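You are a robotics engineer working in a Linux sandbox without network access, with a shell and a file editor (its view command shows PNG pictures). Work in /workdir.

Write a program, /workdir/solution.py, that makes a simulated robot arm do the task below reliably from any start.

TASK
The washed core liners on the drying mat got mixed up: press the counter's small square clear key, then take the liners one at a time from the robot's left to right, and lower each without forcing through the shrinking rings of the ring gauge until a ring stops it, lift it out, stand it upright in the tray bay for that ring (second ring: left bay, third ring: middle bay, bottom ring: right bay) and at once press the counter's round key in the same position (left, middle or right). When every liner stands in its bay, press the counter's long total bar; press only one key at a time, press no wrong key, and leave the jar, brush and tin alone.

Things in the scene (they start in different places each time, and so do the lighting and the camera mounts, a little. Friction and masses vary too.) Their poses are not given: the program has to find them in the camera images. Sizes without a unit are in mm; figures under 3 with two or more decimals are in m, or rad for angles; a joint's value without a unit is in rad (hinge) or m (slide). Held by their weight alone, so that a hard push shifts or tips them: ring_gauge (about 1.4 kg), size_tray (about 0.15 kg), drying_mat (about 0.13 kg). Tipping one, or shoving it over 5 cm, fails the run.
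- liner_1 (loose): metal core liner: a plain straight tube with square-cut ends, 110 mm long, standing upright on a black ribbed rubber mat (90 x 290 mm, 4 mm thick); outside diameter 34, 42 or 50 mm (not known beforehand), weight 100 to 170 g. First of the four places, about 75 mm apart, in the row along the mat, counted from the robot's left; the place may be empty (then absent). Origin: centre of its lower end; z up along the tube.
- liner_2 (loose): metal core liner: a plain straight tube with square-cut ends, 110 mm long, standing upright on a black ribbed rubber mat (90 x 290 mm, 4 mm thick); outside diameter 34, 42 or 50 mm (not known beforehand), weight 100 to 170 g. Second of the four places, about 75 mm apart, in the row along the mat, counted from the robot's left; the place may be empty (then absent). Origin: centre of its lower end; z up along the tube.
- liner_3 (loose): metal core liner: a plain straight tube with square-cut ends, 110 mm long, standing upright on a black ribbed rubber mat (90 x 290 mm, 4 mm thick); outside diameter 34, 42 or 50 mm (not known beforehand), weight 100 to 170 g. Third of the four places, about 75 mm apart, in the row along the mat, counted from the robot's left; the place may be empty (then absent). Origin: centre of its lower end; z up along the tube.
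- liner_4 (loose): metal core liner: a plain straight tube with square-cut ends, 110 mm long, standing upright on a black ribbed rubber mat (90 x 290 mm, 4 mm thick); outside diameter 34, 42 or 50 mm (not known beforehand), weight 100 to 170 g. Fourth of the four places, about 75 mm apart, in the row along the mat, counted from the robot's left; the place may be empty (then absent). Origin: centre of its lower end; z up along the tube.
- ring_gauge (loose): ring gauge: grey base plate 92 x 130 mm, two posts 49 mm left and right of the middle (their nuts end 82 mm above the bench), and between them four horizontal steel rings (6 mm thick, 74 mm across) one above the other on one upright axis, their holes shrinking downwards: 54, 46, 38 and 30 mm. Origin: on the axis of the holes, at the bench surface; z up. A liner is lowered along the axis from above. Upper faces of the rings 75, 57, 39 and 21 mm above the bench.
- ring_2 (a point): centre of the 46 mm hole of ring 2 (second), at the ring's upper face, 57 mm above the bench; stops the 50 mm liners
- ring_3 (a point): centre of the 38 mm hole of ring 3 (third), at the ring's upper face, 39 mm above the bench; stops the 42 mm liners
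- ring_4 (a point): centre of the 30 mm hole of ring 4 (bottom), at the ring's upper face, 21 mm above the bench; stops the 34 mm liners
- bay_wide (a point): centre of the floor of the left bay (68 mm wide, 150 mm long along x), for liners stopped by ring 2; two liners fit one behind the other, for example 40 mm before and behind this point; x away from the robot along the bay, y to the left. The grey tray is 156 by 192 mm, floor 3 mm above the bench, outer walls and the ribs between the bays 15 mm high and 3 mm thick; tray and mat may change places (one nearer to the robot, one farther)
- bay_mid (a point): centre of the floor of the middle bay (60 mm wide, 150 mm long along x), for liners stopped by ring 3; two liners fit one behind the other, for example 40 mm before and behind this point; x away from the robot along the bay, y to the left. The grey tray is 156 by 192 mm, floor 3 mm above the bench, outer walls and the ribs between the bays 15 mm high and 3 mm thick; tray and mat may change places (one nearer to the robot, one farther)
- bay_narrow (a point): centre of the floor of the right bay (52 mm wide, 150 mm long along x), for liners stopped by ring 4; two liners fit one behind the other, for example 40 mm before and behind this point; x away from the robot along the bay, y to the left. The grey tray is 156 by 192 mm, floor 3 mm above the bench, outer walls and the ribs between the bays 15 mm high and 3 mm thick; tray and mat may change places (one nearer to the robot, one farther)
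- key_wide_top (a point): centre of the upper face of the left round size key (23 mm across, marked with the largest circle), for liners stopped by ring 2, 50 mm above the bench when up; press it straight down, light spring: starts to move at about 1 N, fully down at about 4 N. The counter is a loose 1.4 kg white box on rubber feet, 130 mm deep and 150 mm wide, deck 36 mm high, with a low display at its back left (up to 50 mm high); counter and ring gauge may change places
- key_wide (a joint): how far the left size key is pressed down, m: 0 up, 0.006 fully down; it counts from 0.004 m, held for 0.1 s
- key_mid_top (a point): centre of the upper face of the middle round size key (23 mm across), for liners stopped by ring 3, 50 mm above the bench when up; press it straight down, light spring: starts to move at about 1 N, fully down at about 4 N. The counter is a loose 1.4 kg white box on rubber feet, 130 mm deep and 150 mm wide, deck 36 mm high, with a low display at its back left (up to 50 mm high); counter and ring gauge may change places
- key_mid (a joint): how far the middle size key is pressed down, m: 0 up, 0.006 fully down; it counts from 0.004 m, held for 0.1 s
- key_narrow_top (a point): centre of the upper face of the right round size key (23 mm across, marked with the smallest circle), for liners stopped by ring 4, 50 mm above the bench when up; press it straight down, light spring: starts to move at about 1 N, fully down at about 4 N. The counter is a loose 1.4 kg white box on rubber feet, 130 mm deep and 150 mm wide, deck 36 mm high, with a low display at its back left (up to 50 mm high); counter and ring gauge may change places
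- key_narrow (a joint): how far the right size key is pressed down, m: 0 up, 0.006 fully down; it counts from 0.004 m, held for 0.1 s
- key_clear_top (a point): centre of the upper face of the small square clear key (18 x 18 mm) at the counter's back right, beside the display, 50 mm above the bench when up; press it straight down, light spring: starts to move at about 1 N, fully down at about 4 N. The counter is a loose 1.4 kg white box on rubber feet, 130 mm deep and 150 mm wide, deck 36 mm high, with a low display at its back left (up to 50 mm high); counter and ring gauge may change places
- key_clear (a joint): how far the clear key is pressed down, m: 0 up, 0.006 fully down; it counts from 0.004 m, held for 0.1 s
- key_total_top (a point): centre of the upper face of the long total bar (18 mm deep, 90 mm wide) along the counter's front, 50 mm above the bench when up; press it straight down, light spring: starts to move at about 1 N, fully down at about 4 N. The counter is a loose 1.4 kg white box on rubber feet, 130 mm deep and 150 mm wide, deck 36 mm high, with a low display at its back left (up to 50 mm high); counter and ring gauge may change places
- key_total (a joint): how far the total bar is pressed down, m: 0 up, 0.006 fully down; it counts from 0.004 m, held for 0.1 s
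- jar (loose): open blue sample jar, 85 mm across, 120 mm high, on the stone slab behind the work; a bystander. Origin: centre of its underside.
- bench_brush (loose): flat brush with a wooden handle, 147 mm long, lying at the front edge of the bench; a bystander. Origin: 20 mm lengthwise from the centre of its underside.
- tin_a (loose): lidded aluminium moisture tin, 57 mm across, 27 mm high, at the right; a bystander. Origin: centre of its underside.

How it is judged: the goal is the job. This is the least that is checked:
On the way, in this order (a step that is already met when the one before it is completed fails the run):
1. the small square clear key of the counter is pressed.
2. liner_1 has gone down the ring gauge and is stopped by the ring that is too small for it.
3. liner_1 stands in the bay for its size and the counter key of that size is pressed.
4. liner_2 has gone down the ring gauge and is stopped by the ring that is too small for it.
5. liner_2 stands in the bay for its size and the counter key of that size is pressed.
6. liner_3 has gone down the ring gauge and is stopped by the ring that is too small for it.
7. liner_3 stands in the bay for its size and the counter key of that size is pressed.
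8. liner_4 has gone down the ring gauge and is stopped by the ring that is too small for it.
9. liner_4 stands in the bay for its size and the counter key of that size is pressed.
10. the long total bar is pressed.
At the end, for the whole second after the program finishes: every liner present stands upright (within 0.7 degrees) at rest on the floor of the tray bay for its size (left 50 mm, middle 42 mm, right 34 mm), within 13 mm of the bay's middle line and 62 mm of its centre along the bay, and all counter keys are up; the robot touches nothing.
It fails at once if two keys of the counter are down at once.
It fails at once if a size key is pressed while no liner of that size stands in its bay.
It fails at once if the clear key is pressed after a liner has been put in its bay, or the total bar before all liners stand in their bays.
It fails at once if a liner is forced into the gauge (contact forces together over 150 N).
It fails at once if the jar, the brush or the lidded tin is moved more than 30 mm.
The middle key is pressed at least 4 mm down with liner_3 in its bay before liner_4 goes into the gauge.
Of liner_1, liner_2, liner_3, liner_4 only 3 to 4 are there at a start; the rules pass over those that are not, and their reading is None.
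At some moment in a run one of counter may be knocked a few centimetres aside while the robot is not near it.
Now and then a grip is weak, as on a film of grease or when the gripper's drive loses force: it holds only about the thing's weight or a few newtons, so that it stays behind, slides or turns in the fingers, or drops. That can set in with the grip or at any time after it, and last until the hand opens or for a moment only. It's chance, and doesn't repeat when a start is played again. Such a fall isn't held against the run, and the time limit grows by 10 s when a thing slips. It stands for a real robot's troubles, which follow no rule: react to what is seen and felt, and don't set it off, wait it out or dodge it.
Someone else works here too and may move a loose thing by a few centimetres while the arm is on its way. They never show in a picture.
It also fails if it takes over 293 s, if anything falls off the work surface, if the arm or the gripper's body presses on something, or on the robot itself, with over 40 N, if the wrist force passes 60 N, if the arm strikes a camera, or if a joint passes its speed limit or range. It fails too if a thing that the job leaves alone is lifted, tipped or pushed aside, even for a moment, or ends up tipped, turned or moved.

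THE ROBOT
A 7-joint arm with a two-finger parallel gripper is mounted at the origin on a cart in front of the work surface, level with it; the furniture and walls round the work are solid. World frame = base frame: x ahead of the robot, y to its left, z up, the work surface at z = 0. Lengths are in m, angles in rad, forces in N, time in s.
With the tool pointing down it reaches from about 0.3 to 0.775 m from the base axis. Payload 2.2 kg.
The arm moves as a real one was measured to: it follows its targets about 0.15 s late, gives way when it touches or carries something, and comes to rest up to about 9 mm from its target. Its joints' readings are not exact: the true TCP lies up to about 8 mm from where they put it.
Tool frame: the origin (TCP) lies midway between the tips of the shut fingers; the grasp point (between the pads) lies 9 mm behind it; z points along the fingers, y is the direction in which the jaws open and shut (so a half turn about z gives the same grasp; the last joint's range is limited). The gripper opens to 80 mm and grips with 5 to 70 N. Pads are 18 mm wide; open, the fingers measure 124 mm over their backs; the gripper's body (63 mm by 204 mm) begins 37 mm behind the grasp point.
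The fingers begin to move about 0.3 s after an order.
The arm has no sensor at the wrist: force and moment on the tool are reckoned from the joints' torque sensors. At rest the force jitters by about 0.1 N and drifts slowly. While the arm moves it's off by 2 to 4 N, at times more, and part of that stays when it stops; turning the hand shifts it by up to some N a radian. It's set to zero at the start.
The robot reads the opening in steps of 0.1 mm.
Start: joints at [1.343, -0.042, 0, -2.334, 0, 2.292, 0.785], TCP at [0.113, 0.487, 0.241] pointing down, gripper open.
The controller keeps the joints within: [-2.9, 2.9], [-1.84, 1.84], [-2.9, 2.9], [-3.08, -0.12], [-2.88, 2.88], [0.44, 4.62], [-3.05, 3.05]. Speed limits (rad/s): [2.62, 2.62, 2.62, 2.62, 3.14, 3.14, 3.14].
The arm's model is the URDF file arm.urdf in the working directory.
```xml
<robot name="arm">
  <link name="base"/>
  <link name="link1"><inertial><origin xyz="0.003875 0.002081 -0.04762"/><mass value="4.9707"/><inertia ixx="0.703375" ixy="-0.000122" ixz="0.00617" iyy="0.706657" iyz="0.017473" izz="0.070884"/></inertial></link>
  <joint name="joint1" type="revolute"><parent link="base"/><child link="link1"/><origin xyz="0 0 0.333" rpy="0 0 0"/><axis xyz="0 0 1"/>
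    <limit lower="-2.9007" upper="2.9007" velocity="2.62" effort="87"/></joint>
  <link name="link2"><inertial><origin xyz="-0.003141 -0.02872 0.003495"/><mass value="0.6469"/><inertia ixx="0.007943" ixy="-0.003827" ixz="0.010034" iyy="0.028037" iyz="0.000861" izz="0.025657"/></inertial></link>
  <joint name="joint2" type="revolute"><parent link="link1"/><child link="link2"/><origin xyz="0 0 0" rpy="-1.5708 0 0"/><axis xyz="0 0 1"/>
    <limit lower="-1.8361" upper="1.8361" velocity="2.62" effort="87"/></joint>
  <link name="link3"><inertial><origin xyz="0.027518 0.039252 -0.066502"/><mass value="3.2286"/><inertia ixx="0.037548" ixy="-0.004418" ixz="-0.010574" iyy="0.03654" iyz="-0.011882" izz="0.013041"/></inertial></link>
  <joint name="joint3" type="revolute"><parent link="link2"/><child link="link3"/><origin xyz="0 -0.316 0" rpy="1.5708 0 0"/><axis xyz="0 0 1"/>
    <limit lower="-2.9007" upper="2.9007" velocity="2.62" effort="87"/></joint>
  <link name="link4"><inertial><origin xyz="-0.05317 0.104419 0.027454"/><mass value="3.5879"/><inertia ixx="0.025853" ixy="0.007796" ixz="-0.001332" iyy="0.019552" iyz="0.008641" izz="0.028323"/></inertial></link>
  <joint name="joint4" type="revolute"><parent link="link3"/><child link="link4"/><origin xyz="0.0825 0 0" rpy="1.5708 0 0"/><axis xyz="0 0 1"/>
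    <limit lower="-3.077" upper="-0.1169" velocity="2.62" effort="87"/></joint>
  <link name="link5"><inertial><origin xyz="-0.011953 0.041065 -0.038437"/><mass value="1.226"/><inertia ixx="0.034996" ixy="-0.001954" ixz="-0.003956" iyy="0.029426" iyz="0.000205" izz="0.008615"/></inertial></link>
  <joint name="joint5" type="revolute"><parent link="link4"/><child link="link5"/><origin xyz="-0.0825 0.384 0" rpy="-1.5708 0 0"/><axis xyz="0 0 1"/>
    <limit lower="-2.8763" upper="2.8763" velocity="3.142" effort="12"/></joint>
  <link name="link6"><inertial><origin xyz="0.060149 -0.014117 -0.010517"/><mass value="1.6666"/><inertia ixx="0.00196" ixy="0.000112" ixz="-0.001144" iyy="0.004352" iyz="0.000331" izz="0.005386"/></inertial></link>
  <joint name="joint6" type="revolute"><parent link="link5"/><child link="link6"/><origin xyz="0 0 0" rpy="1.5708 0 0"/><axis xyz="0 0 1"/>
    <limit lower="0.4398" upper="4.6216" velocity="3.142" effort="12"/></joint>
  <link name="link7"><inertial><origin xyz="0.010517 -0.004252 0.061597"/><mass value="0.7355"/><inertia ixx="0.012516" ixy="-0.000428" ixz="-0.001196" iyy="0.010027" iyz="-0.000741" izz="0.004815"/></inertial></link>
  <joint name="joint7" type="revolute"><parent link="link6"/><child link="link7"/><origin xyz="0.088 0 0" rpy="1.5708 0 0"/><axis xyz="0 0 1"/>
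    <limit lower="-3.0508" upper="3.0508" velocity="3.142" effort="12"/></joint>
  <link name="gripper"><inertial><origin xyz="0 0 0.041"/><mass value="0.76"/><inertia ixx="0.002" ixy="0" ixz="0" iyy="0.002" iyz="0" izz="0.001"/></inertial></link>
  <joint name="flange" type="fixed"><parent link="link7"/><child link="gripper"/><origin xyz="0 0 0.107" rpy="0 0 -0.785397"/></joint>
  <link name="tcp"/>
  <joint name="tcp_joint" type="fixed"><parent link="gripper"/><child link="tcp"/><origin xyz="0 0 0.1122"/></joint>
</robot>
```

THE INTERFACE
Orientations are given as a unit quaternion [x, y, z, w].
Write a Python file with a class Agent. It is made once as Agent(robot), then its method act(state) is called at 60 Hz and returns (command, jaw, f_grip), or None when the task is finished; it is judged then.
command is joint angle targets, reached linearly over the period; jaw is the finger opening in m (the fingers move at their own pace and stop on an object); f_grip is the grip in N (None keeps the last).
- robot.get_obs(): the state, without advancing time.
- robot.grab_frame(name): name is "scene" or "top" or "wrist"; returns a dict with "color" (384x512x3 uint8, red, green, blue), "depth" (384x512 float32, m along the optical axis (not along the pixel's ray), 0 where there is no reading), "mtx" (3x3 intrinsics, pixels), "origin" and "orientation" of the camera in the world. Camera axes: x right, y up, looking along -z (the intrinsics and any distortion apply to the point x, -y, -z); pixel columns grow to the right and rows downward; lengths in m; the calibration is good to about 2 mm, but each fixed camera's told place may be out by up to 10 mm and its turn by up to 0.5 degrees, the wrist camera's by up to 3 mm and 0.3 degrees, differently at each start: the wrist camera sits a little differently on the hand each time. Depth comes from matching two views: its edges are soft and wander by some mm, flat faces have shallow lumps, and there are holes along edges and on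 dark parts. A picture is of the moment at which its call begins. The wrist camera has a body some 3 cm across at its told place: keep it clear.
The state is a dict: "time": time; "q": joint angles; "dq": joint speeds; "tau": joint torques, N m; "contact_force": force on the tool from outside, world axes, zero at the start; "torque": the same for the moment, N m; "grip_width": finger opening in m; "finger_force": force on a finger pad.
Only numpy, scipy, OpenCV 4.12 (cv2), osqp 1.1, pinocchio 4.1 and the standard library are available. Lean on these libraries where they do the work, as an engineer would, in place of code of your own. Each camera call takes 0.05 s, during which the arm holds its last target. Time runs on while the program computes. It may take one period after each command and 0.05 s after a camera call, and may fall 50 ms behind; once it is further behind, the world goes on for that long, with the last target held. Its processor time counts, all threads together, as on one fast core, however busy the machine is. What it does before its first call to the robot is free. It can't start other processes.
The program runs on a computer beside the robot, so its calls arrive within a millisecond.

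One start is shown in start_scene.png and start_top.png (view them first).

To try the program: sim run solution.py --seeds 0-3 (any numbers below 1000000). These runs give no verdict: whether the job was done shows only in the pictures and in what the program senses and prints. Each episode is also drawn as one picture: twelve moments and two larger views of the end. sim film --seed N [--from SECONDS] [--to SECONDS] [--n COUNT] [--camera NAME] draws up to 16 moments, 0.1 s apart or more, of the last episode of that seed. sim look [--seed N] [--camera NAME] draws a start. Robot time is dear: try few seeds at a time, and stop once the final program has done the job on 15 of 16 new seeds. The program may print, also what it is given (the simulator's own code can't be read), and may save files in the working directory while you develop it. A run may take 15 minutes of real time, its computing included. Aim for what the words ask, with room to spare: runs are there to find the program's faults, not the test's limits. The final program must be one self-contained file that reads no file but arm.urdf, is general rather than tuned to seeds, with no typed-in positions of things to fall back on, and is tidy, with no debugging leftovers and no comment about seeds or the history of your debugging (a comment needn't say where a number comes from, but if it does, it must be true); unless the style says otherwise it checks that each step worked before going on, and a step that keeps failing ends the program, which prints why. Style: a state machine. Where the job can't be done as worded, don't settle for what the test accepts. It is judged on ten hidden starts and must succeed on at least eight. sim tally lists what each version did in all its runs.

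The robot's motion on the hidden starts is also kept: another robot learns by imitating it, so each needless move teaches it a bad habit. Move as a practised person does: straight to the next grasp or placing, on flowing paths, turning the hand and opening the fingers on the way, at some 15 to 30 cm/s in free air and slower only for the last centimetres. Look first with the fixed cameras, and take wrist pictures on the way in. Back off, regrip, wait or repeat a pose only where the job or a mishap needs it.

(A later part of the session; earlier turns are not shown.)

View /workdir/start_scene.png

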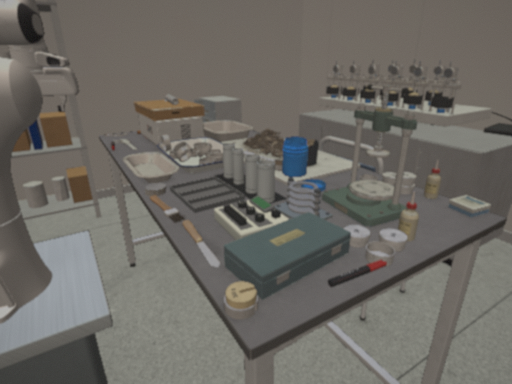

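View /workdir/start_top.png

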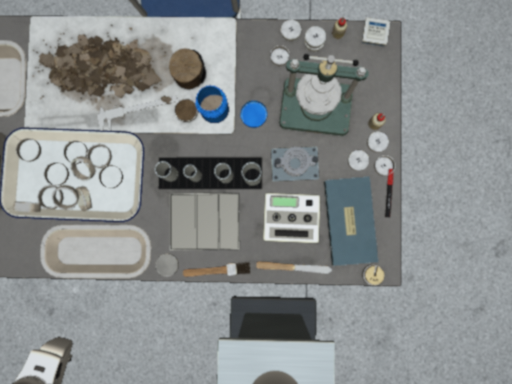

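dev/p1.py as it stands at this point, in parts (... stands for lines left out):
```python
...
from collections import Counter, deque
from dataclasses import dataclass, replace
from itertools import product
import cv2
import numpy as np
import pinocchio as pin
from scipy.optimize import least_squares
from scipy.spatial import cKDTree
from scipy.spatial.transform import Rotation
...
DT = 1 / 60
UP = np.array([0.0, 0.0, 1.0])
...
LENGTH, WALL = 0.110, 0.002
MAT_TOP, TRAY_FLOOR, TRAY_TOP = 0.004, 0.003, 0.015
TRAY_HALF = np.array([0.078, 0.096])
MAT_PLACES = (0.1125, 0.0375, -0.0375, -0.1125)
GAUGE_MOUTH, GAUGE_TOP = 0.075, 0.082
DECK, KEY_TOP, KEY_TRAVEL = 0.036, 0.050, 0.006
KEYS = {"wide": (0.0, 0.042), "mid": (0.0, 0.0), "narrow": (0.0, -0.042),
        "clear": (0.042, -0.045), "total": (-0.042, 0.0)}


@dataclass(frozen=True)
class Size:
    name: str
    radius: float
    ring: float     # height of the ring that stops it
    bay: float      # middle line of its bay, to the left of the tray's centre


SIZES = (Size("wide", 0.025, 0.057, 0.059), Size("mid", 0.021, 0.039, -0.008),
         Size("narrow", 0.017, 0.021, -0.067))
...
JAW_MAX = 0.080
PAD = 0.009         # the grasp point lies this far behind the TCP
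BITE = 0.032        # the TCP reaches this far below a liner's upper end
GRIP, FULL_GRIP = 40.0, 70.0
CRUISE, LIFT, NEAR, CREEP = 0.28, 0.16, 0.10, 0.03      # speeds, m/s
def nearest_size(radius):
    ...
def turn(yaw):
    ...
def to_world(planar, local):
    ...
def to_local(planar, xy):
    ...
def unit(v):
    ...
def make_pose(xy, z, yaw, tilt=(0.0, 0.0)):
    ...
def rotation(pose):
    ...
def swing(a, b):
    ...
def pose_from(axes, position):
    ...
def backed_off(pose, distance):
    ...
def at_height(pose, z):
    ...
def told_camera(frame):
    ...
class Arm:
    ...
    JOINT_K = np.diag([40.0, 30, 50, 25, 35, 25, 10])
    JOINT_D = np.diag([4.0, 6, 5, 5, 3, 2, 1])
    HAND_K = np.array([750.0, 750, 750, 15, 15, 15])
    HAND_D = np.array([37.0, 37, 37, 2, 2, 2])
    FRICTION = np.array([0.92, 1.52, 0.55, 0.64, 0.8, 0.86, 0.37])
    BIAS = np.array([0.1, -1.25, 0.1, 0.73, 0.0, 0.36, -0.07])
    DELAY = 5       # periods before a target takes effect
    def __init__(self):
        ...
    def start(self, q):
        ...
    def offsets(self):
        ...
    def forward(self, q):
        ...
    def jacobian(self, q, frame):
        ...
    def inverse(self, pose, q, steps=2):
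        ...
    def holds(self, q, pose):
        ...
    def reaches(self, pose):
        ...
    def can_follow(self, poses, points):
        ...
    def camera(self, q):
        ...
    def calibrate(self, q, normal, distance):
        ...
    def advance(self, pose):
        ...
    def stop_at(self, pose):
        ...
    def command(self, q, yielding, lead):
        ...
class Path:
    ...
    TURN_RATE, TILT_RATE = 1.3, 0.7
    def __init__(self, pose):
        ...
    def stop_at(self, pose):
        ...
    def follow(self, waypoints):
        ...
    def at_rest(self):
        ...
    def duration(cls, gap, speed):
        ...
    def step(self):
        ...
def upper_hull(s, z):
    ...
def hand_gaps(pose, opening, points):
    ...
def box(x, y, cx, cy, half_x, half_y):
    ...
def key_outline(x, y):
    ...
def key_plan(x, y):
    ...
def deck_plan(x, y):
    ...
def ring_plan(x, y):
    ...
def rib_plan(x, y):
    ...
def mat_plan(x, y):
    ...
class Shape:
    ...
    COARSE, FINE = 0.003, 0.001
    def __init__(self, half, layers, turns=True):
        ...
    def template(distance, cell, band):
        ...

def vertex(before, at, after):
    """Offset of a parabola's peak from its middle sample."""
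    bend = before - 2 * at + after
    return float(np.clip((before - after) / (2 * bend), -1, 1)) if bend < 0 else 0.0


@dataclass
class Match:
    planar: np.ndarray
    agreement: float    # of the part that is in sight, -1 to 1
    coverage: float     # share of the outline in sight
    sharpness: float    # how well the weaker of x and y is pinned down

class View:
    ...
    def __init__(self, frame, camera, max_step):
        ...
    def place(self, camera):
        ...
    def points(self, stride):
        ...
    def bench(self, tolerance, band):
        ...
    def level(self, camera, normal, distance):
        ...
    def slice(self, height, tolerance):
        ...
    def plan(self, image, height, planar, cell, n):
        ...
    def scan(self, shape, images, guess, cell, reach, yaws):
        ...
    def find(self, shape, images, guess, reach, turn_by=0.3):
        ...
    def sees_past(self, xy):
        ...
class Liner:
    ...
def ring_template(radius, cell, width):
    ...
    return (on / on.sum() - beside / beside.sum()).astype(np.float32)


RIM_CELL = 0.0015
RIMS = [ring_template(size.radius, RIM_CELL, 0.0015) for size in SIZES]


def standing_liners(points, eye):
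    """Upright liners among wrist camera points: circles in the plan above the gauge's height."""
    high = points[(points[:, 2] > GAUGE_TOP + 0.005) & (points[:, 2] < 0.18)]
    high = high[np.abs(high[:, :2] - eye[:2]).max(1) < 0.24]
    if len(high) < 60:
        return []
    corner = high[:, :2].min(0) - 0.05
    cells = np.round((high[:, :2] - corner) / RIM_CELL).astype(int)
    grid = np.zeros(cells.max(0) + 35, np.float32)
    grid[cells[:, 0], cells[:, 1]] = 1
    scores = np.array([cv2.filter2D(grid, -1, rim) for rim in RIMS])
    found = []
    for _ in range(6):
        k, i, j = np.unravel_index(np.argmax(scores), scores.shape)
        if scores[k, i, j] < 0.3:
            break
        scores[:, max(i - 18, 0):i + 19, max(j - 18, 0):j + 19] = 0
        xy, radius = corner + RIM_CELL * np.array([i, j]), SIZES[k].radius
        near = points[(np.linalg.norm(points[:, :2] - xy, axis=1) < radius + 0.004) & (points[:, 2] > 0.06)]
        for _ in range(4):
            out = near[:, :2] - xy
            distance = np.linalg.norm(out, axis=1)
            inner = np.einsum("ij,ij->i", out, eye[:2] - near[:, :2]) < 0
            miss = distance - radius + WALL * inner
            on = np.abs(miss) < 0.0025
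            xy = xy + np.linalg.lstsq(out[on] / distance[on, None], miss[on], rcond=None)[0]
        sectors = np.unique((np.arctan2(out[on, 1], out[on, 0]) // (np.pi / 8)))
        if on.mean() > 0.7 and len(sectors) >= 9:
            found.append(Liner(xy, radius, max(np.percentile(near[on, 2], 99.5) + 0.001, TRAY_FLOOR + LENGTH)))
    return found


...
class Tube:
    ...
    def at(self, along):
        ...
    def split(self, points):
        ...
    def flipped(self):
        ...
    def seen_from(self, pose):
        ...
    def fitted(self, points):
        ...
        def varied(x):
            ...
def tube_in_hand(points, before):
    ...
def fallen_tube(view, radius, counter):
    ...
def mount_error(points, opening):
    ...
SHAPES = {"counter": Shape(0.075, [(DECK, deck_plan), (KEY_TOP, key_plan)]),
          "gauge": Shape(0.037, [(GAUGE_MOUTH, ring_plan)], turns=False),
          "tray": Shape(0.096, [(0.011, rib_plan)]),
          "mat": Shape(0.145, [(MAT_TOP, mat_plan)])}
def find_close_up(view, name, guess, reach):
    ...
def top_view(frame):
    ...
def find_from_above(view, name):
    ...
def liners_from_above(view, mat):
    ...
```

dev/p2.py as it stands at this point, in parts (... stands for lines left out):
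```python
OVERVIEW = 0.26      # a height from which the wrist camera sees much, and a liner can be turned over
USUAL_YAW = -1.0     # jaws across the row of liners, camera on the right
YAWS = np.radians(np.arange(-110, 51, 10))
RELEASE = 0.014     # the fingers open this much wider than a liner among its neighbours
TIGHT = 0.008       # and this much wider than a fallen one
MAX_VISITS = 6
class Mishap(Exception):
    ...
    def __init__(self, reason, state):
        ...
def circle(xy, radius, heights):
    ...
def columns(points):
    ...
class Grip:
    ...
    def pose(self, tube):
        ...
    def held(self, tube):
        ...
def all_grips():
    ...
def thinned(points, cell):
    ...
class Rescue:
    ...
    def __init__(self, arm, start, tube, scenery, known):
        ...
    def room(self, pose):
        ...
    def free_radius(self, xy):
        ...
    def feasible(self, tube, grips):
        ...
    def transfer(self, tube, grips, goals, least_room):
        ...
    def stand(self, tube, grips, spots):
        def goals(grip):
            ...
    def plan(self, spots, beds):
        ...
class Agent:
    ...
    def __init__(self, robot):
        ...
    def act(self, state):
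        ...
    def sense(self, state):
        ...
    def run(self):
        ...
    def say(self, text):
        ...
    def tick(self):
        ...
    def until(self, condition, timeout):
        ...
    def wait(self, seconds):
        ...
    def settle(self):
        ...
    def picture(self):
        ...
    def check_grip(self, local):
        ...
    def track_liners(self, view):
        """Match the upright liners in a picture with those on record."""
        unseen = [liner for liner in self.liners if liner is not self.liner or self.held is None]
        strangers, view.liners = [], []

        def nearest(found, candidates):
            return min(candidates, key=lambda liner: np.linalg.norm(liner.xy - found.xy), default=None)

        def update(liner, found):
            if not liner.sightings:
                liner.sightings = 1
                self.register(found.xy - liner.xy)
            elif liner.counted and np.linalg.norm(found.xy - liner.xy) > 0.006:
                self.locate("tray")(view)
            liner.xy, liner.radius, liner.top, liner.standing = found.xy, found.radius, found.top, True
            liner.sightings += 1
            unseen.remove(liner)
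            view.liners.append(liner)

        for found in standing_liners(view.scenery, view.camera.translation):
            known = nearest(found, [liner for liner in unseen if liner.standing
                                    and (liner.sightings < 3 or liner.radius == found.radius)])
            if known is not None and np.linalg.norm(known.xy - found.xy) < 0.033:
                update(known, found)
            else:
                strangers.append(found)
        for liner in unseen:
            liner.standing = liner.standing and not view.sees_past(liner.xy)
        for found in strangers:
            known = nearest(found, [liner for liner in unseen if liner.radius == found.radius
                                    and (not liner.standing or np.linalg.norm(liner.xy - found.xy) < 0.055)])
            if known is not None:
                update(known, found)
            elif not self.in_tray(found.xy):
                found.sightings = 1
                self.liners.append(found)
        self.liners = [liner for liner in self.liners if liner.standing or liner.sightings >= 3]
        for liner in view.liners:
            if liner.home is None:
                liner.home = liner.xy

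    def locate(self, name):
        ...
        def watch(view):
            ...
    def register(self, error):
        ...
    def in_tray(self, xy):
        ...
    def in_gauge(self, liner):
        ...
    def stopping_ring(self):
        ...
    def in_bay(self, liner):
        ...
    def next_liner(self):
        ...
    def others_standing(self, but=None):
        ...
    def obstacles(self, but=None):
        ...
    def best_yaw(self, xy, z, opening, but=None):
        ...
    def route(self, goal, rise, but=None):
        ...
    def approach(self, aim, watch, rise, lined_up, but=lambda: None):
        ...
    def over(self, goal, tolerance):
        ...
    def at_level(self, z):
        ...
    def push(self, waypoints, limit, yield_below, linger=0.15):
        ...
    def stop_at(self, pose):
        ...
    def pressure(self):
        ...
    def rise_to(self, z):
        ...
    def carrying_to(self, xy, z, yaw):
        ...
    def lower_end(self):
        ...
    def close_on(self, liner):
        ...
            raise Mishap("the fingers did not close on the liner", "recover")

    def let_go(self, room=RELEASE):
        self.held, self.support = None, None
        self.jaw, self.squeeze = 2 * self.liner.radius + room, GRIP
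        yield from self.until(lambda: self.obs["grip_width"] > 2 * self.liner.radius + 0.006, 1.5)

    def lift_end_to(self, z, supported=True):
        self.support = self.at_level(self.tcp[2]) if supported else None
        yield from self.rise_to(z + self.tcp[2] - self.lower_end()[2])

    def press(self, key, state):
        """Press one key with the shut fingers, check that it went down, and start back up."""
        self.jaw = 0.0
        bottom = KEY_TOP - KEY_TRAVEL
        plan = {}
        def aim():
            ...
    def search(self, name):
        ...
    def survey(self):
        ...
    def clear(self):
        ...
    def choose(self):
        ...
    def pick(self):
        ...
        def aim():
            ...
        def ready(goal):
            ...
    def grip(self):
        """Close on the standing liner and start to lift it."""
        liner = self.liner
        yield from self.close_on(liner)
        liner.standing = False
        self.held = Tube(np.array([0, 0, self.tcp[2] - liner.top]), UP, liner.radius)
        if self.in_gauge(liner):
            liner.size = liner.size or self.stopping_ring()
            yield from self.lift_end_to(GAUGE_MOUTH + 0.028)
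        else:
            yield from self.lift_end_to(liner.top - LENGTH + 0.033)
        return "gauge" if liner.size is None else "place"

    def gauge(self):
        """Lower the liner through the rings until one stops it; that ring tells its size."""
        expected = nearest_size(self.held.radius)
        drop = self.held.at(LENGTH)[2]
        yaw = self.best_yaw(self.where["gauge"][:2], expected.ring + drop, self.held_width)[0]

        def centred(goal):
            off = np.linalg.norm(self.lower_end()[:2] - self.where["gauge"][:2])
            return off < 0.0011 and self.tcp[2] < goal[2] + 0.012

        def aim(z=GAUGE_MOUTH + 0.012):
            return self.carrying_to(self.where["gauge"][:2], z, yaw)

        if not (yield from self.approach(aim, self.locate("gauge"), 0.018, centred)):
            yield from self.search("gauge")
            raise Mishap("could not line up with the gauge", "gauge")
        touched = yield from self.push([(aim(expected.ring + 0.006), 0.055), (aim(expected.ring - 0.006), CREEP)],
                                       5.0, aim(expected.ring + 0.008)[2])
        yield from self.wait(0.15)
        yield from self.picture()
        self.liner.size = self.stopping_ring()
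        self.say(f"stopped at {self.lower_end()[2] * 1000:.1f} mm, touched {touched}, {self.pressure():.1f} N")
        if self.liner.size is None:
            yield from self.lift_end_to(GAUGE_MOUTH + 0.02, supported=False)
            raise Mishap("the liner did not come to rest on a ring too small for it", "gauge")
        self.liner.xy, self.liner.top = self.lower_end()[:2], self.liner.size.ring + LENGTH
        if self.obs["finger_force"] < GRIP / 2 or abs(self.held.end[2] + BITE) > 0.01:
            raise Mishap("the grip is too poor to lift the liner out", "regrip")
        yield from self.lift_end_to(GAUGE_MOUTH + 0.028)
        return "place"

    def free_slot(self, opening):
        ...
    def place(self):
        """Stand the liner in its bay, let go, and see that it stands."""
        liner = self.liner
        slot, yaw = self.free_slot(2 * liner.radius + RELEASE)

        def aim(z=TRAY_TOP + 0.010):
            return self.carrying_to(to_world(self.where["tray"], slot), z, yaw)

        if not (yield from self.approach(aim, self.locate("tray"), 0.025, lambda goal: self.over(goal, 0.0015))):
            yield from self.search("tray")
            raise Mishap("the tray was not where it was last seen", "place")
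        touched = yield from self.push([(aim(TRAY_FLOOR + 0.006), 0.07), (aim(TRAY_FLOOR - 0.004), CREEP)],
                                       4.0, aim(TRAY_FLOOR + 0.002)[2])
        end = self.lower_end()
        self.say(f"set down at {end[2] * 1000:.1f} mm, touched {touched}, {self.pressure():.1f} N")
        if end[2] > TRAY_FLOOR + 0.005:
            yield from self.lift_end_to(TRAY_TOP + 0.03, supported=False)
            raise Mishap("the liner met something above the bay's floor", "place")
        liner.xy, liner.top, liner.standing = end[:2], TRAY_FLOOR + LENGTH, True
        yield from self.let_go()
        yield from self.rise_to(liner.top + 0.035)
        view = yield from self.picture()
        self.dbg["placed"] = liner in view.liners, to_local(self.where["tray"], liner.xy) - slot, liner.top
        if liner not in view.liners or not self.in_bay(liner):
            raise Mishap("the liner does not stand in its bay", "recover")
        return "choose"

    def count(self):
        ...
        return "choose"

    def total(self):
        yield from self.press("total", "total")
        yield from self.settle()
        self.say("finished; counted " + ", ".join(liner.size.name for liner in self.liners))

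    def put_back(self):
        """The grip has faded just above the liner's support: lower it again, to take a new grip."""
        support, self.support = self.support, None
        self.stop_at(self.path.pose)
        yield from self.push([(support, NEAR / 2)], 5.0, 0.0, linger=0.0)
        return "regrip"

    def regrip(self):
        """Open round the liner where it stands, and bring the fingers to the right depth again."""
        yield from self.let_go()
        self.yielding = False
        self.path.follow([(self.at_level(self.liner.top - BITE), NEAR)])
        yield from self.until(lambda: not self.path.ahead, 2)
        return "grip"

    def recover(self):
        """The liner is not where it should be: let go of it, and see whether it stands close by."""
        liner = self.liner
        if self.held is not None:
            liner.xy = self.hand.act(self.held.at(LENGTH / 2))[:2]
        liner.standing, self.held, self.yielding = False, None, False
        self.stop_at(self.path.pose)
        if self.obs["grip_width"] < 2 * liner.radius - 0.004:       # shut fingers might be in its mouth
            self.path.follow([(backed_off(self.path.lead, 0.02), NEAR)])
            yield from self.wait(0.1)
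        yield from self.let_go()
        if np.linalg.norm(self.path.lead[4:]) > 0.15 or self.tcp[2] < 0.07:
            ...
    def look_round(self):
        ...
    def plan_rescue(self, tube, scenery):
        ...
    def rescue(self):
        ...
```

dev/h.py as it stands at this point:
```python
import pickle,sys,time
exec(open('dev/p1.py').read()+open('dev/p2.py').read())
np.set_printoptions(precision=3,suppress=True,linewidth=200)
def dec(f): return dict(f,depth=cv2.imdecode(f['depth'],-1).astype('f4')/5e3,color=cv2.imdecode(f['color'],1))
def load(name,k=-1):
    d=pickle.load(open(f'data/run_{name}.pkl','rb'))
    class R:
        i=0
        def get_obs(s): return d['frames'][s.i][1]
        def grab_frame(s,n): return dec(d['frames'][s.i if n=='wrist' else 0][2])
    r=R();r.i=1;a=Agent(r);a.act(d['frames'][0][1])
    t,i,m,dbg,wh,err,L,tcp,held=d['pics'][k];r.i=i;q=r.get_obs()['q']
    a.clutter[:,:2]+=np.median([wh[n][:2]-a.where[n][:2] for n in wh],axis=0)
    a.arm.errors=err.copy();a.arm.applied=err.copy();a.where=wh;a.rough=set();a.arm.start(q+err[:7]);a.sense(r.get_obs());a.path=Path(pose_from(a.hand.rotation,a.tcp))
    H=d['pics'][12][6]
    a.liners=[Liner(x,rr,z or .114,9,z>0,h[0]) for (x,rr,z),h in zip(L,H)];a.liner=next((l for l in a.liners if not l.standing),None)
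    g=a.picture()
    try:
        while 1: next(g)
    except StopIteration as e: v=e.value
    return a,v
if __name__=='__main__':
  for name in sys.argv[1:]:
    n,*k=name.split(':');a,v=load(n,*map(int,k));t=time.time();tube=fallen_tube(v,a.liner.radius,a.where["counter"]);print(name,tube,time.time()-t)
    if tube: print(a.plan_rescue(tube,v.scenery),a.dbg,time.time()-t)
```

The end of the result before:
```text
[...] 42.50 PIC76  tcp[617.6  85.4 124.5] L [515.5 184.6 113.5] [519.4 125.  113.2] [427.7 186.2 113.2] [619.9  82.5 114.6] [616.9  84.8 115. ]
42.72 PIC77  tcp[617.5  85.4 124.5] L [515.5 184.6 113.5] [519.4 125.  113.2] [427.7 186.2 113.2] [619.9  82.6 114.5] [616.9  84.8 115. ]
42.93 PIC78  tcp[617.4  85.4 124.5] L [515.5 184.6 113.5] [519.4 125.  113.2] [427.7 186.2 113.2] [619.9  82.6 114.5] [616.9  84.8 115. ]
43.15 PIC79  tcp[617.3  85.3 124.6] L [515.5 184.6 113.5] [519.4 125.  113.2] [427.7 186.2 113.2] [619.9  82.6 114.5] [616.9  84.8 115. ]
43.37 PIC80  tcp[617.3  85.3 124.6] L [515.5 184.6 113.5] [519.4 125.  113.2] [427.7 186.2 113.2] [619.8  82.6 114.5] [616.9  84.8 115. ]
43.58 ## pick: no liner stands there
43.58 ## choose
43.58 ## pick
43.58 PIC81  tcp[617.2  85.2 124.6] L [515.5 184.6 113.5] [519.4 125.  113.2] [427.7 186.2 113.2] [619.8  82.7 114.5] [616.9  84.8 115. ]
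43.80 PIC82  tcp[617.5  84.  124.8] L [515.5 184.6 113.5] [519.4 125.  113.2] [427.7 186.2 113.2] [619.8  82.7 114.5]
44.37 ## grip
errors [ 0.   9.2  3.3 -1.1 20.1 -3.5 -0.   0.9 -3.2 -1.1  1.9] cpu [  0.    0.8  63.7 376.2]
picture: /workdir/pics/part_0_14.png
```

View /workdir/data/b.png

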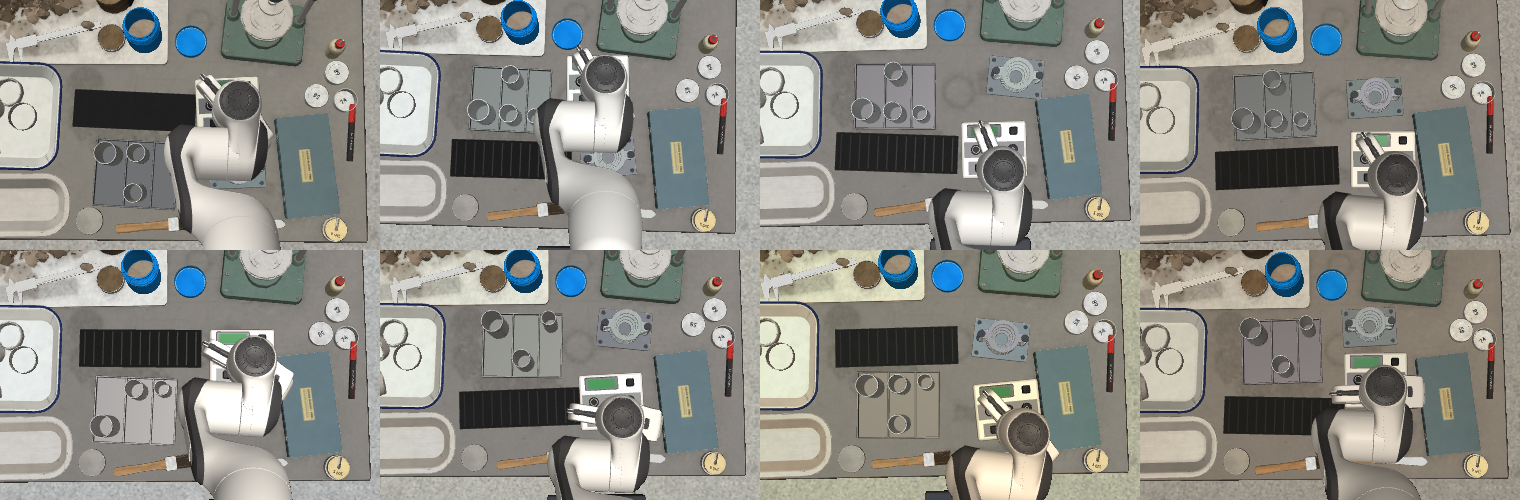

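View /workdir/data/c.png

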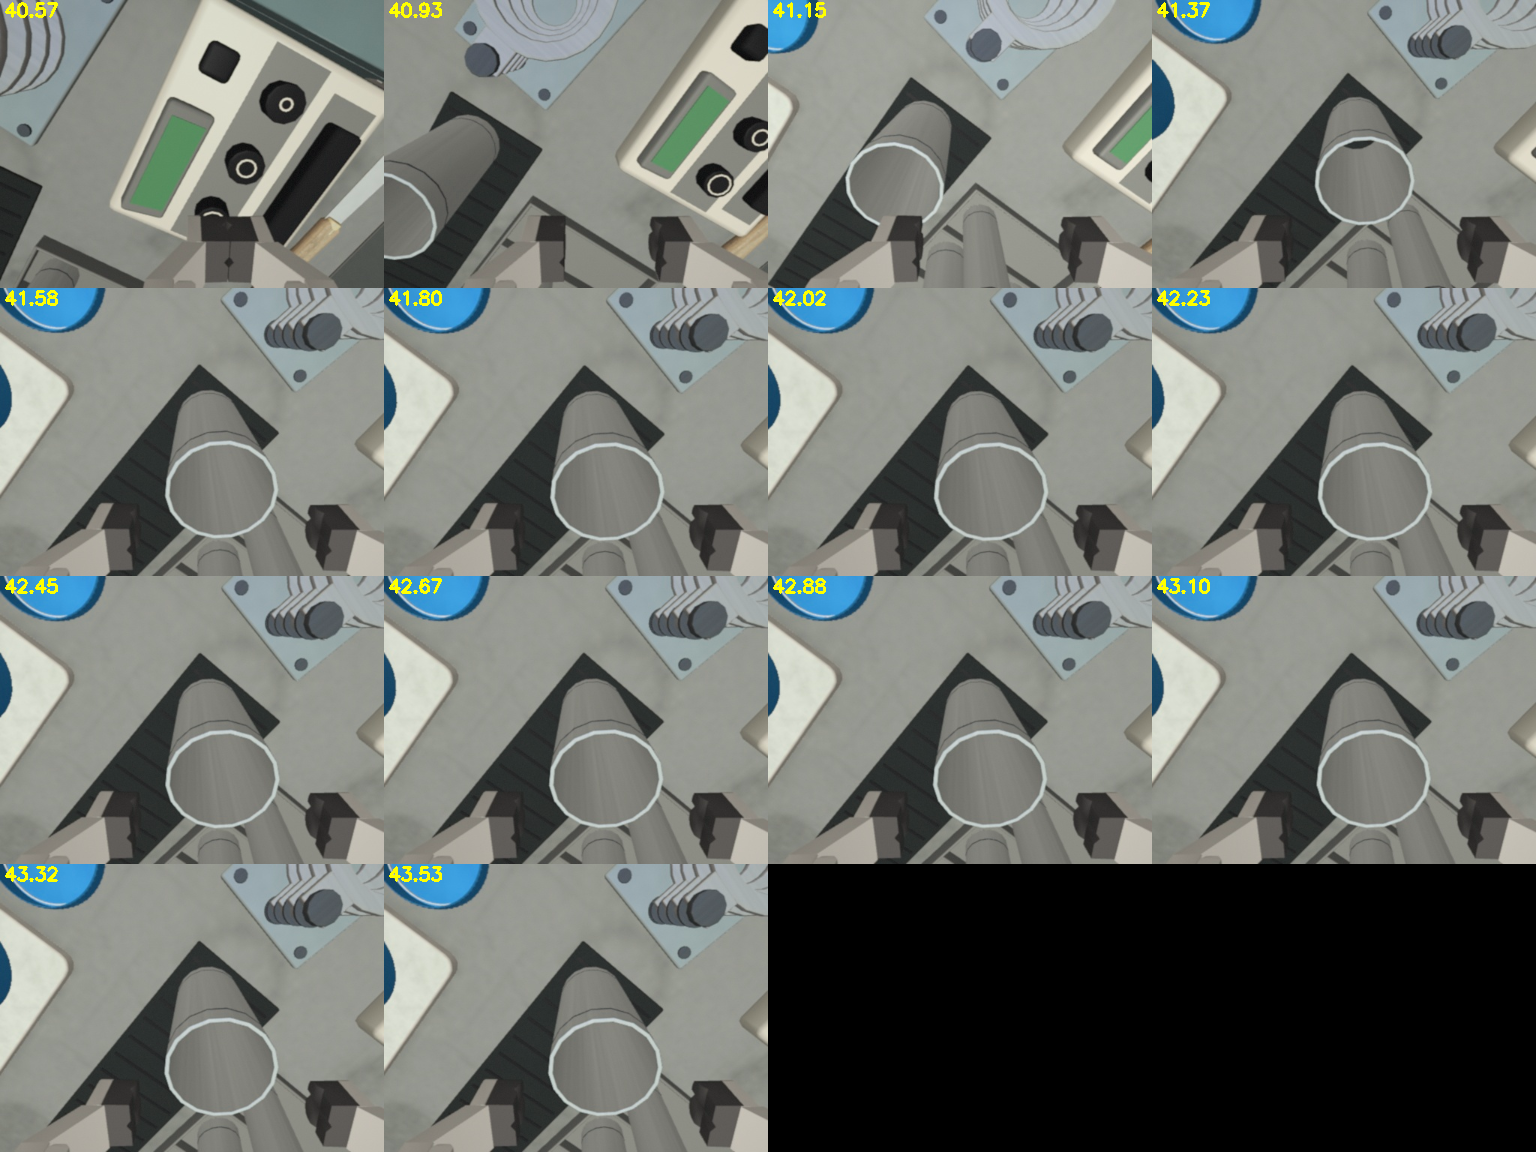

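```bash
cd /workdir; python - <<'E'
def rep(a,b):
    global p
    assert p.count(a)==1,(a,p.count(a));p=p.replace(a,b)
p=open('dev/p1.py').read()
i=p.index("        xy, radius = corner + RIM_CELL");j=p.index("@dataclass\nclass Tube")
p=p[:i]+'''        centre = corner + RIM_CELL * np.array([i, j])
        near = points[(np.linalg.norm(points[:, :2] - centre, axis=1) < SIZES[k].radius + 0.008) & (points[:, 2] > 0.06)]
        near = near[::max(1, len(near) // 1000)]
        radius, xy, on = max(((size.radius, *fit_wall(near, centre, size.radius, eye)) for size in SIZES),
                             key=lambda fit: fit[2].sum())
        out = near[on, :2] - xy
        sectors = np.unique(np.arctan2(out[:, 1], out[:, 0]) // (np.pi / 8))
        if on.mean() > 0.6 and len(sectors) >= 9:
            found.append(Liner(xy, radius, max(np.percentile(near[on, 2], 99.5) + 0.001, TRAY_FLOOR + LENGTH)))
    return found


'''+p[j:]
rep('''def standing_liners(''','''def fit_wall(points, xy, radius, eye):
    """Fit an upright tube, of which the near outside and the far inside show: (centre, points on it)."""
    for band in (0.006, 0.004, 0.0025, 0.0025, 0.0012):
        out = points[:, :2] - xy
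        distance = np.linalg.norm(out, axis=1)
        inner = np.einsum("ij,ij->i", out, eye[:2] - points[:, :2]) < 0
        miss = distance - radius + WALL * inner
        on = np.abs(miss) < band
        if on.sum() > 10:
            xy = xy + np.linalg.lstsq(out[on] / distance[on, None], miss[on], rcond=None)[0]
    return xy, on


def standing_liners(''')
open('dev/p1.py','w').write(p)
p=open('dev/p2.py').read()
rep('''            known = nearest(found, [liner for liner in unseen if liner.standing
                                    and (liner.sightings < 3 or liner.radius == found.radius)])
            if known is not None and np.linalg.norm(known.xy - found.xy) < 0.033:
                update(known, found)
            else:
                strangers.append(found)
''','''            known = nearest(found, [liner for liner in unseen if liner.standing])
            if known is None or np.linalg.norm(known.xy - found.xy) > 0.033:
                strangers.append(found)
            elif known.sightings < 3 or known.radius == found.radius:
                update(known, found)
''')
i=p.index("    def put_back(");j=p.index("    def regrip(")
p=p[:i]+'''    def put_back(self):
        """The grip has faded just above the liner's support: head back down for a new grip, unless
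        squeezing harder has brought the force back."""
        support, self.support = self.support, None
        self.stop_at(self.path.pose)
        self.path.follow([(support, NEAR)])

        def firm():
            return self.obs["finger_force"] > GRIP / 2

        def landed():
            return self.tcp[2] < support[2] + 0.015 and self.pressure() > 8

        yield from self.until(lambda: firm() or landed() or self.path.at_rest, 3)
        if not firm():
            self.stop_at(at_height(self.path.pose, self.tcp[2]))
            return "regrip"
        self.path.follow([])
        yield from self.picture()
        return (yield from self.lift(support))

'''+p[j:]
rep('''        if self.in_gauge(liner):
            liner.size = liner.size or self.stopping_ring()
            yield from self.lift_end_to(GAUGE_MOUTH + 0.028)
        else:
            yield from self.lift_end_to(liner.top - LENGTH + 0.033)
        return "gauge" if liner.size is None else "place"
''','''        if liner.size is None and self.in_gauge(liner):
            liner.size = self.stopping_ring()
        return (yield from self.lift(self.at_level(self.tcp[2])))
''')
rep('''        yield from self.lift_end_to(GAUGE_MOUTH + 0.028)
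        return "place"
''','''        return (yield from self.lift(self.at_level(self.tcp[2])))
''')
rep('''    def lift_end_to(self, z, supported=True):
        self.support = self.at_level(self.tcp[2]) if supported else None
        yield from self.rise_to(z + self.tcp[2] - self.lower_end()[2])
''','''    def lift_end_to(self, z):
        yield from self.rise_to(z + self.tcp[2] - self.lower_end()[2])

    def lift(self, support):
        """Start to lift the held liner clear of where it stands; returns the state that takes it on."""
        liner, self.support = self.liner, support
        self.rest_force = np.median(self.forces)
        yield from self.lift_end_to(GAUGE_MOUTH + 0.028 if self.in_gauge(liner) else liner.top - LENGTH + 0.033)
        return "gauge" if liner.size is None else "place"
''')
p=p.replace(", supported=False","")
open('dev/p2.py','w').write(p)
E
cat > dev/h5.py <<'E'
src=open('dev/h.py').read().split("if __name__")[0];exec(src)
# replay detections
for n in ['5087','5878']:
    d=pickle.load(open(f'data/run_{n}.pkl','rb'));A=Arm();A.mount=pin.SE3(d['mount']);out=[];tt=0
    for t,i,m,dbg,wh,err,L,tcp,held in d['pics']:
        if held: continue
        A.errors=err;A.applied=err;_,o,f=d['frames'][i];v=View(dec(f),A.camera(o['q'])[1],.012);hand=A.camera(o['q'])[0]
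        P=v.points(2);loc=(P-hand.translation)@hand.rotation;ok=(loc[:,2]>.012)|(abs(loc[:,0])>.02)|(abs(loc[:,1])<o['grip_width']/2-.004)
        t0=time.time();F=standing_liners(P[ok],v.camera.translation);tt=max(tt,time.time()-t0)
        print('%.1f'%t,' '.join('(%.0f %.0f d%.0f %.0f)'%(*l.xy*1e3,l.radius*2e3,l.top*1e3) for l in F),end=' | ')
    print(tt,'\n')
E
python dev/h5.py
cat > dev/h6.py <<'E'
src=open('dev/h.py').read().split("if __name__")[0];exec(src)
of,ot=Rescue.feasible,Rescue.transfer
def f(s,t,g): r=of(s,t,g);print('feas',t.at(.055),t.axis,len(r));return r
def tr(s,*a): r=ot(s,*a);print('  tr',r);return r
Rescue.feasible=f;Rescue.transfer=tr
for n,idx in (('5383',3),('9634',9)):
  a,v=load(n);rg=np.random.default_rng(1);k=0
  while 1:
    c=np.r_[rg.uniform([.42,.05],[.66,.32]),.025];h=rg.uniform(0,6.28);ax=np.array([np.cos(h),np.sin(h),-.001]);tube=Tube(c-ax*.055,unit(ax),.021)
    al,off=tube.split(a.obstacles()[0])
    if ((off<.002)&(abs(al-.055)<.057)).any(): continue
    if k==idx: a.plan_rescue(tube,np.zeros((0,3)));break
    k+=1
E
python dev/h6.py
```

```text
0.6  | 0.9  | 1.3  | 1.7  | 2.0  | 2.4  | 2.8  | 3.0  | 4.7  | 5.1 (621 82 d50 115) | 5.5 (609 233 d34 114) (620 156 d42 115) (622 80 d50 115) | 5.8 (609 235 d34 114) (619 157 d42 115) (612 301 d42 114) | 6.0 (608 235 d34 115) (612 301 d42 114) | 14.2 (517 184 d42 113) (619 156 d42 115) | 14.6 (619 156 d42 114) (517 184 d42 113) | 14.9  | 15.2  | 17.0  | 17.4 (620 80 d50 114) (619 156 d42 114) | 17.7 (619 156 d42 114) (609 234 d34 114) (517 184 d42 113) | 17.9 (609 234 d34 114) (619 156 d42 114) (517 184 d42 113) | 26.0 (520 124 d34 114) (618 157 d42 115) | 26.3 (520 124 d34 113) (620 80 d50 114) (619 156 d42 114) | 26.7  | 26.9  | 27.1  | 28.8  | 29.2  | 29.6 (620 81 d50 114) (520 125 d34 113) (618 157 d42 114) | 29.8 (620 81 d50 115) (619 157 d42 114) (520 125 d34 113) | 37.8 (428 186 d42 113) (515 185 d42 114) | 38.1 (516 185 d42 113) (519 125 d34 114) (428 186 d42 113) | 38.5 (519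 125 d34 113) | 38.7  | 38.9  | 40.6  | 41.0 (620 82 d50 114) | 41.2 (620 82 d50 114) | 41.4 (620 82 d50 114) | 41.6 (620 82 d50 115) | 41.9 (620 82 d50 114) | 42.1 (620 82 d50 114) | 42.3 (620 82 d50 114) | 42.5 (620 82 d50 114) | 42.7 (620 82 d50 114) | 42.9 (620 83 d50 114) | 43.1 (620 83 d50 114) | 43.4 (620 83 d50 114) | 43.6 (620 83 d50 114) | 43.8 (620 83 d50 114) | 51.4 (513 252 d50 114) (515 186 d42 114) | 51.7 (513 251 d50 113) (515 186 d42 113) (519 126 d34 114) (427 187 d42 113) | 52.1 (519 126 d34 113) (515 186 d42 113) (513 252 d50 113) | 52.5 (519 126 d34 113) | 52.7  | 54.1  | 54.3  | 0.06394433975219727 

0.6  | 1.0  | 1.4  | 1.7  | 2.1 (459 152 d42 115) (460 89 d50 115) | 2.5 (460 90 d50 115) (459 152 d42 115) | 2.8  | 3.0  | 4.8  | 5.2  | 5.5 (461 91 d50 115) (460 154 d42 115) | 5.9 (482 236 d34 115) (460 154 d42 115) | 6.1 (483 235 d34 115) (474 317 d42 115) | 14.2 (663 194 d42 114) | 14.6 (663 194 d42 114) | 15.0  | 15.3  | 15.6  | 17.3  | 17.6 (461 93 d50 114) | 18.0 (461 92 d50 115) (459 155 d42 115) | 18.2 (482 236 d34 115) (459 154 d42 115) | 23.5 (459 155 d42 115) | 24.4 (460 154 d42 113) (461 91 d50 114) | 28.2  | 40.4 (460 154 d42 114) (483 237 d34 113) (461 91 d50 114) | 40.6 (460 154 d42 113) (483 237 d34 113) (461 91 d50 114) | 40.8 (460 154 d42 114) (482 237 d34 113) (461 91 d50 114) | 41.0 (460 154 d42 115) (482 237 d34 114) | 41.2 (482 237 d34 115) (459 154 d42 115) | 49.4 (573 133 d34 114) | 49.8 (573 133 d34 114) | 50.2 (573 133 d34 114) | 50.4  | 50.6  | 52.3  | 52.7  | 53.0 (459 155 d42 114) (460 92 d50 115) (573 133 d34 114) | 61.5 (573 133 d34 114) (575 192 d42 114) (663 195 d42 114) | 61.8 (575 192 d42 113) (573 133 d34 114) (663 195 d42 114) | 62.2 (573 133 d34 114) | 62.4  | 62.6  | 64.4  | 64.7 (461 93 d50 114) (573 133 d34 114) | 65.0 (460 92 d50 115) (573 133 d34 114) | 72.4 (575 192 d42 114) (577 260 d50 114) | 72.8 (575 192 d42 114) (577 259 d50 114) (663 194 d42 114) (573 132 d34 114) | 73.1 (573 133 d34 114) (575 192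 d42 114) | 73.5 (573 133 d34 114) | 73.7  | 75.3  | 75.5  | 0.06786680221557617 

  0.00 survey
feas [0.529 0.086 0.025] [-0.82   0.573 -0.001] 33
  tr None
feas [0.611 0.256 0.027] [ 0.999 -0.047  0.   ] 0
  tr None
feas [0.608 0.189 0.027] [ 0.999 -0.047  0.   ] 0
  tr None
  0.00 survey
feas [0.544 0.081 0.025] [-0.715 -0.699 -0.001] 26
  tr None
feas [0.612 0.274 0.027] [-0.034  0.999  0.   ] 1
  tr None
feas [0.612 0.274 0.027] [0.683 0.73  0.   ] 0
  tr None
feas [0.612 0.274 0.027] [-0.73   0.683  0.   ] 0
  tr None
feas [0.612 0.274 0.027] [0.999 0.034 0.   ] 0
  tr None
feas [0.613 0.224 0.027] [-0.034  0.999  0.   ] 0
  tr None
feas [0.613 0.224 0.027] [0.683 0.73  0.   ] 0
  tr None
feas [0.613 0.224 0.027] [-0.73   0.683  0.   ] 0
  tr None
feas [0.613 0.224 0.027] [0.999 0.034 0.   ] 0
  tr None
```

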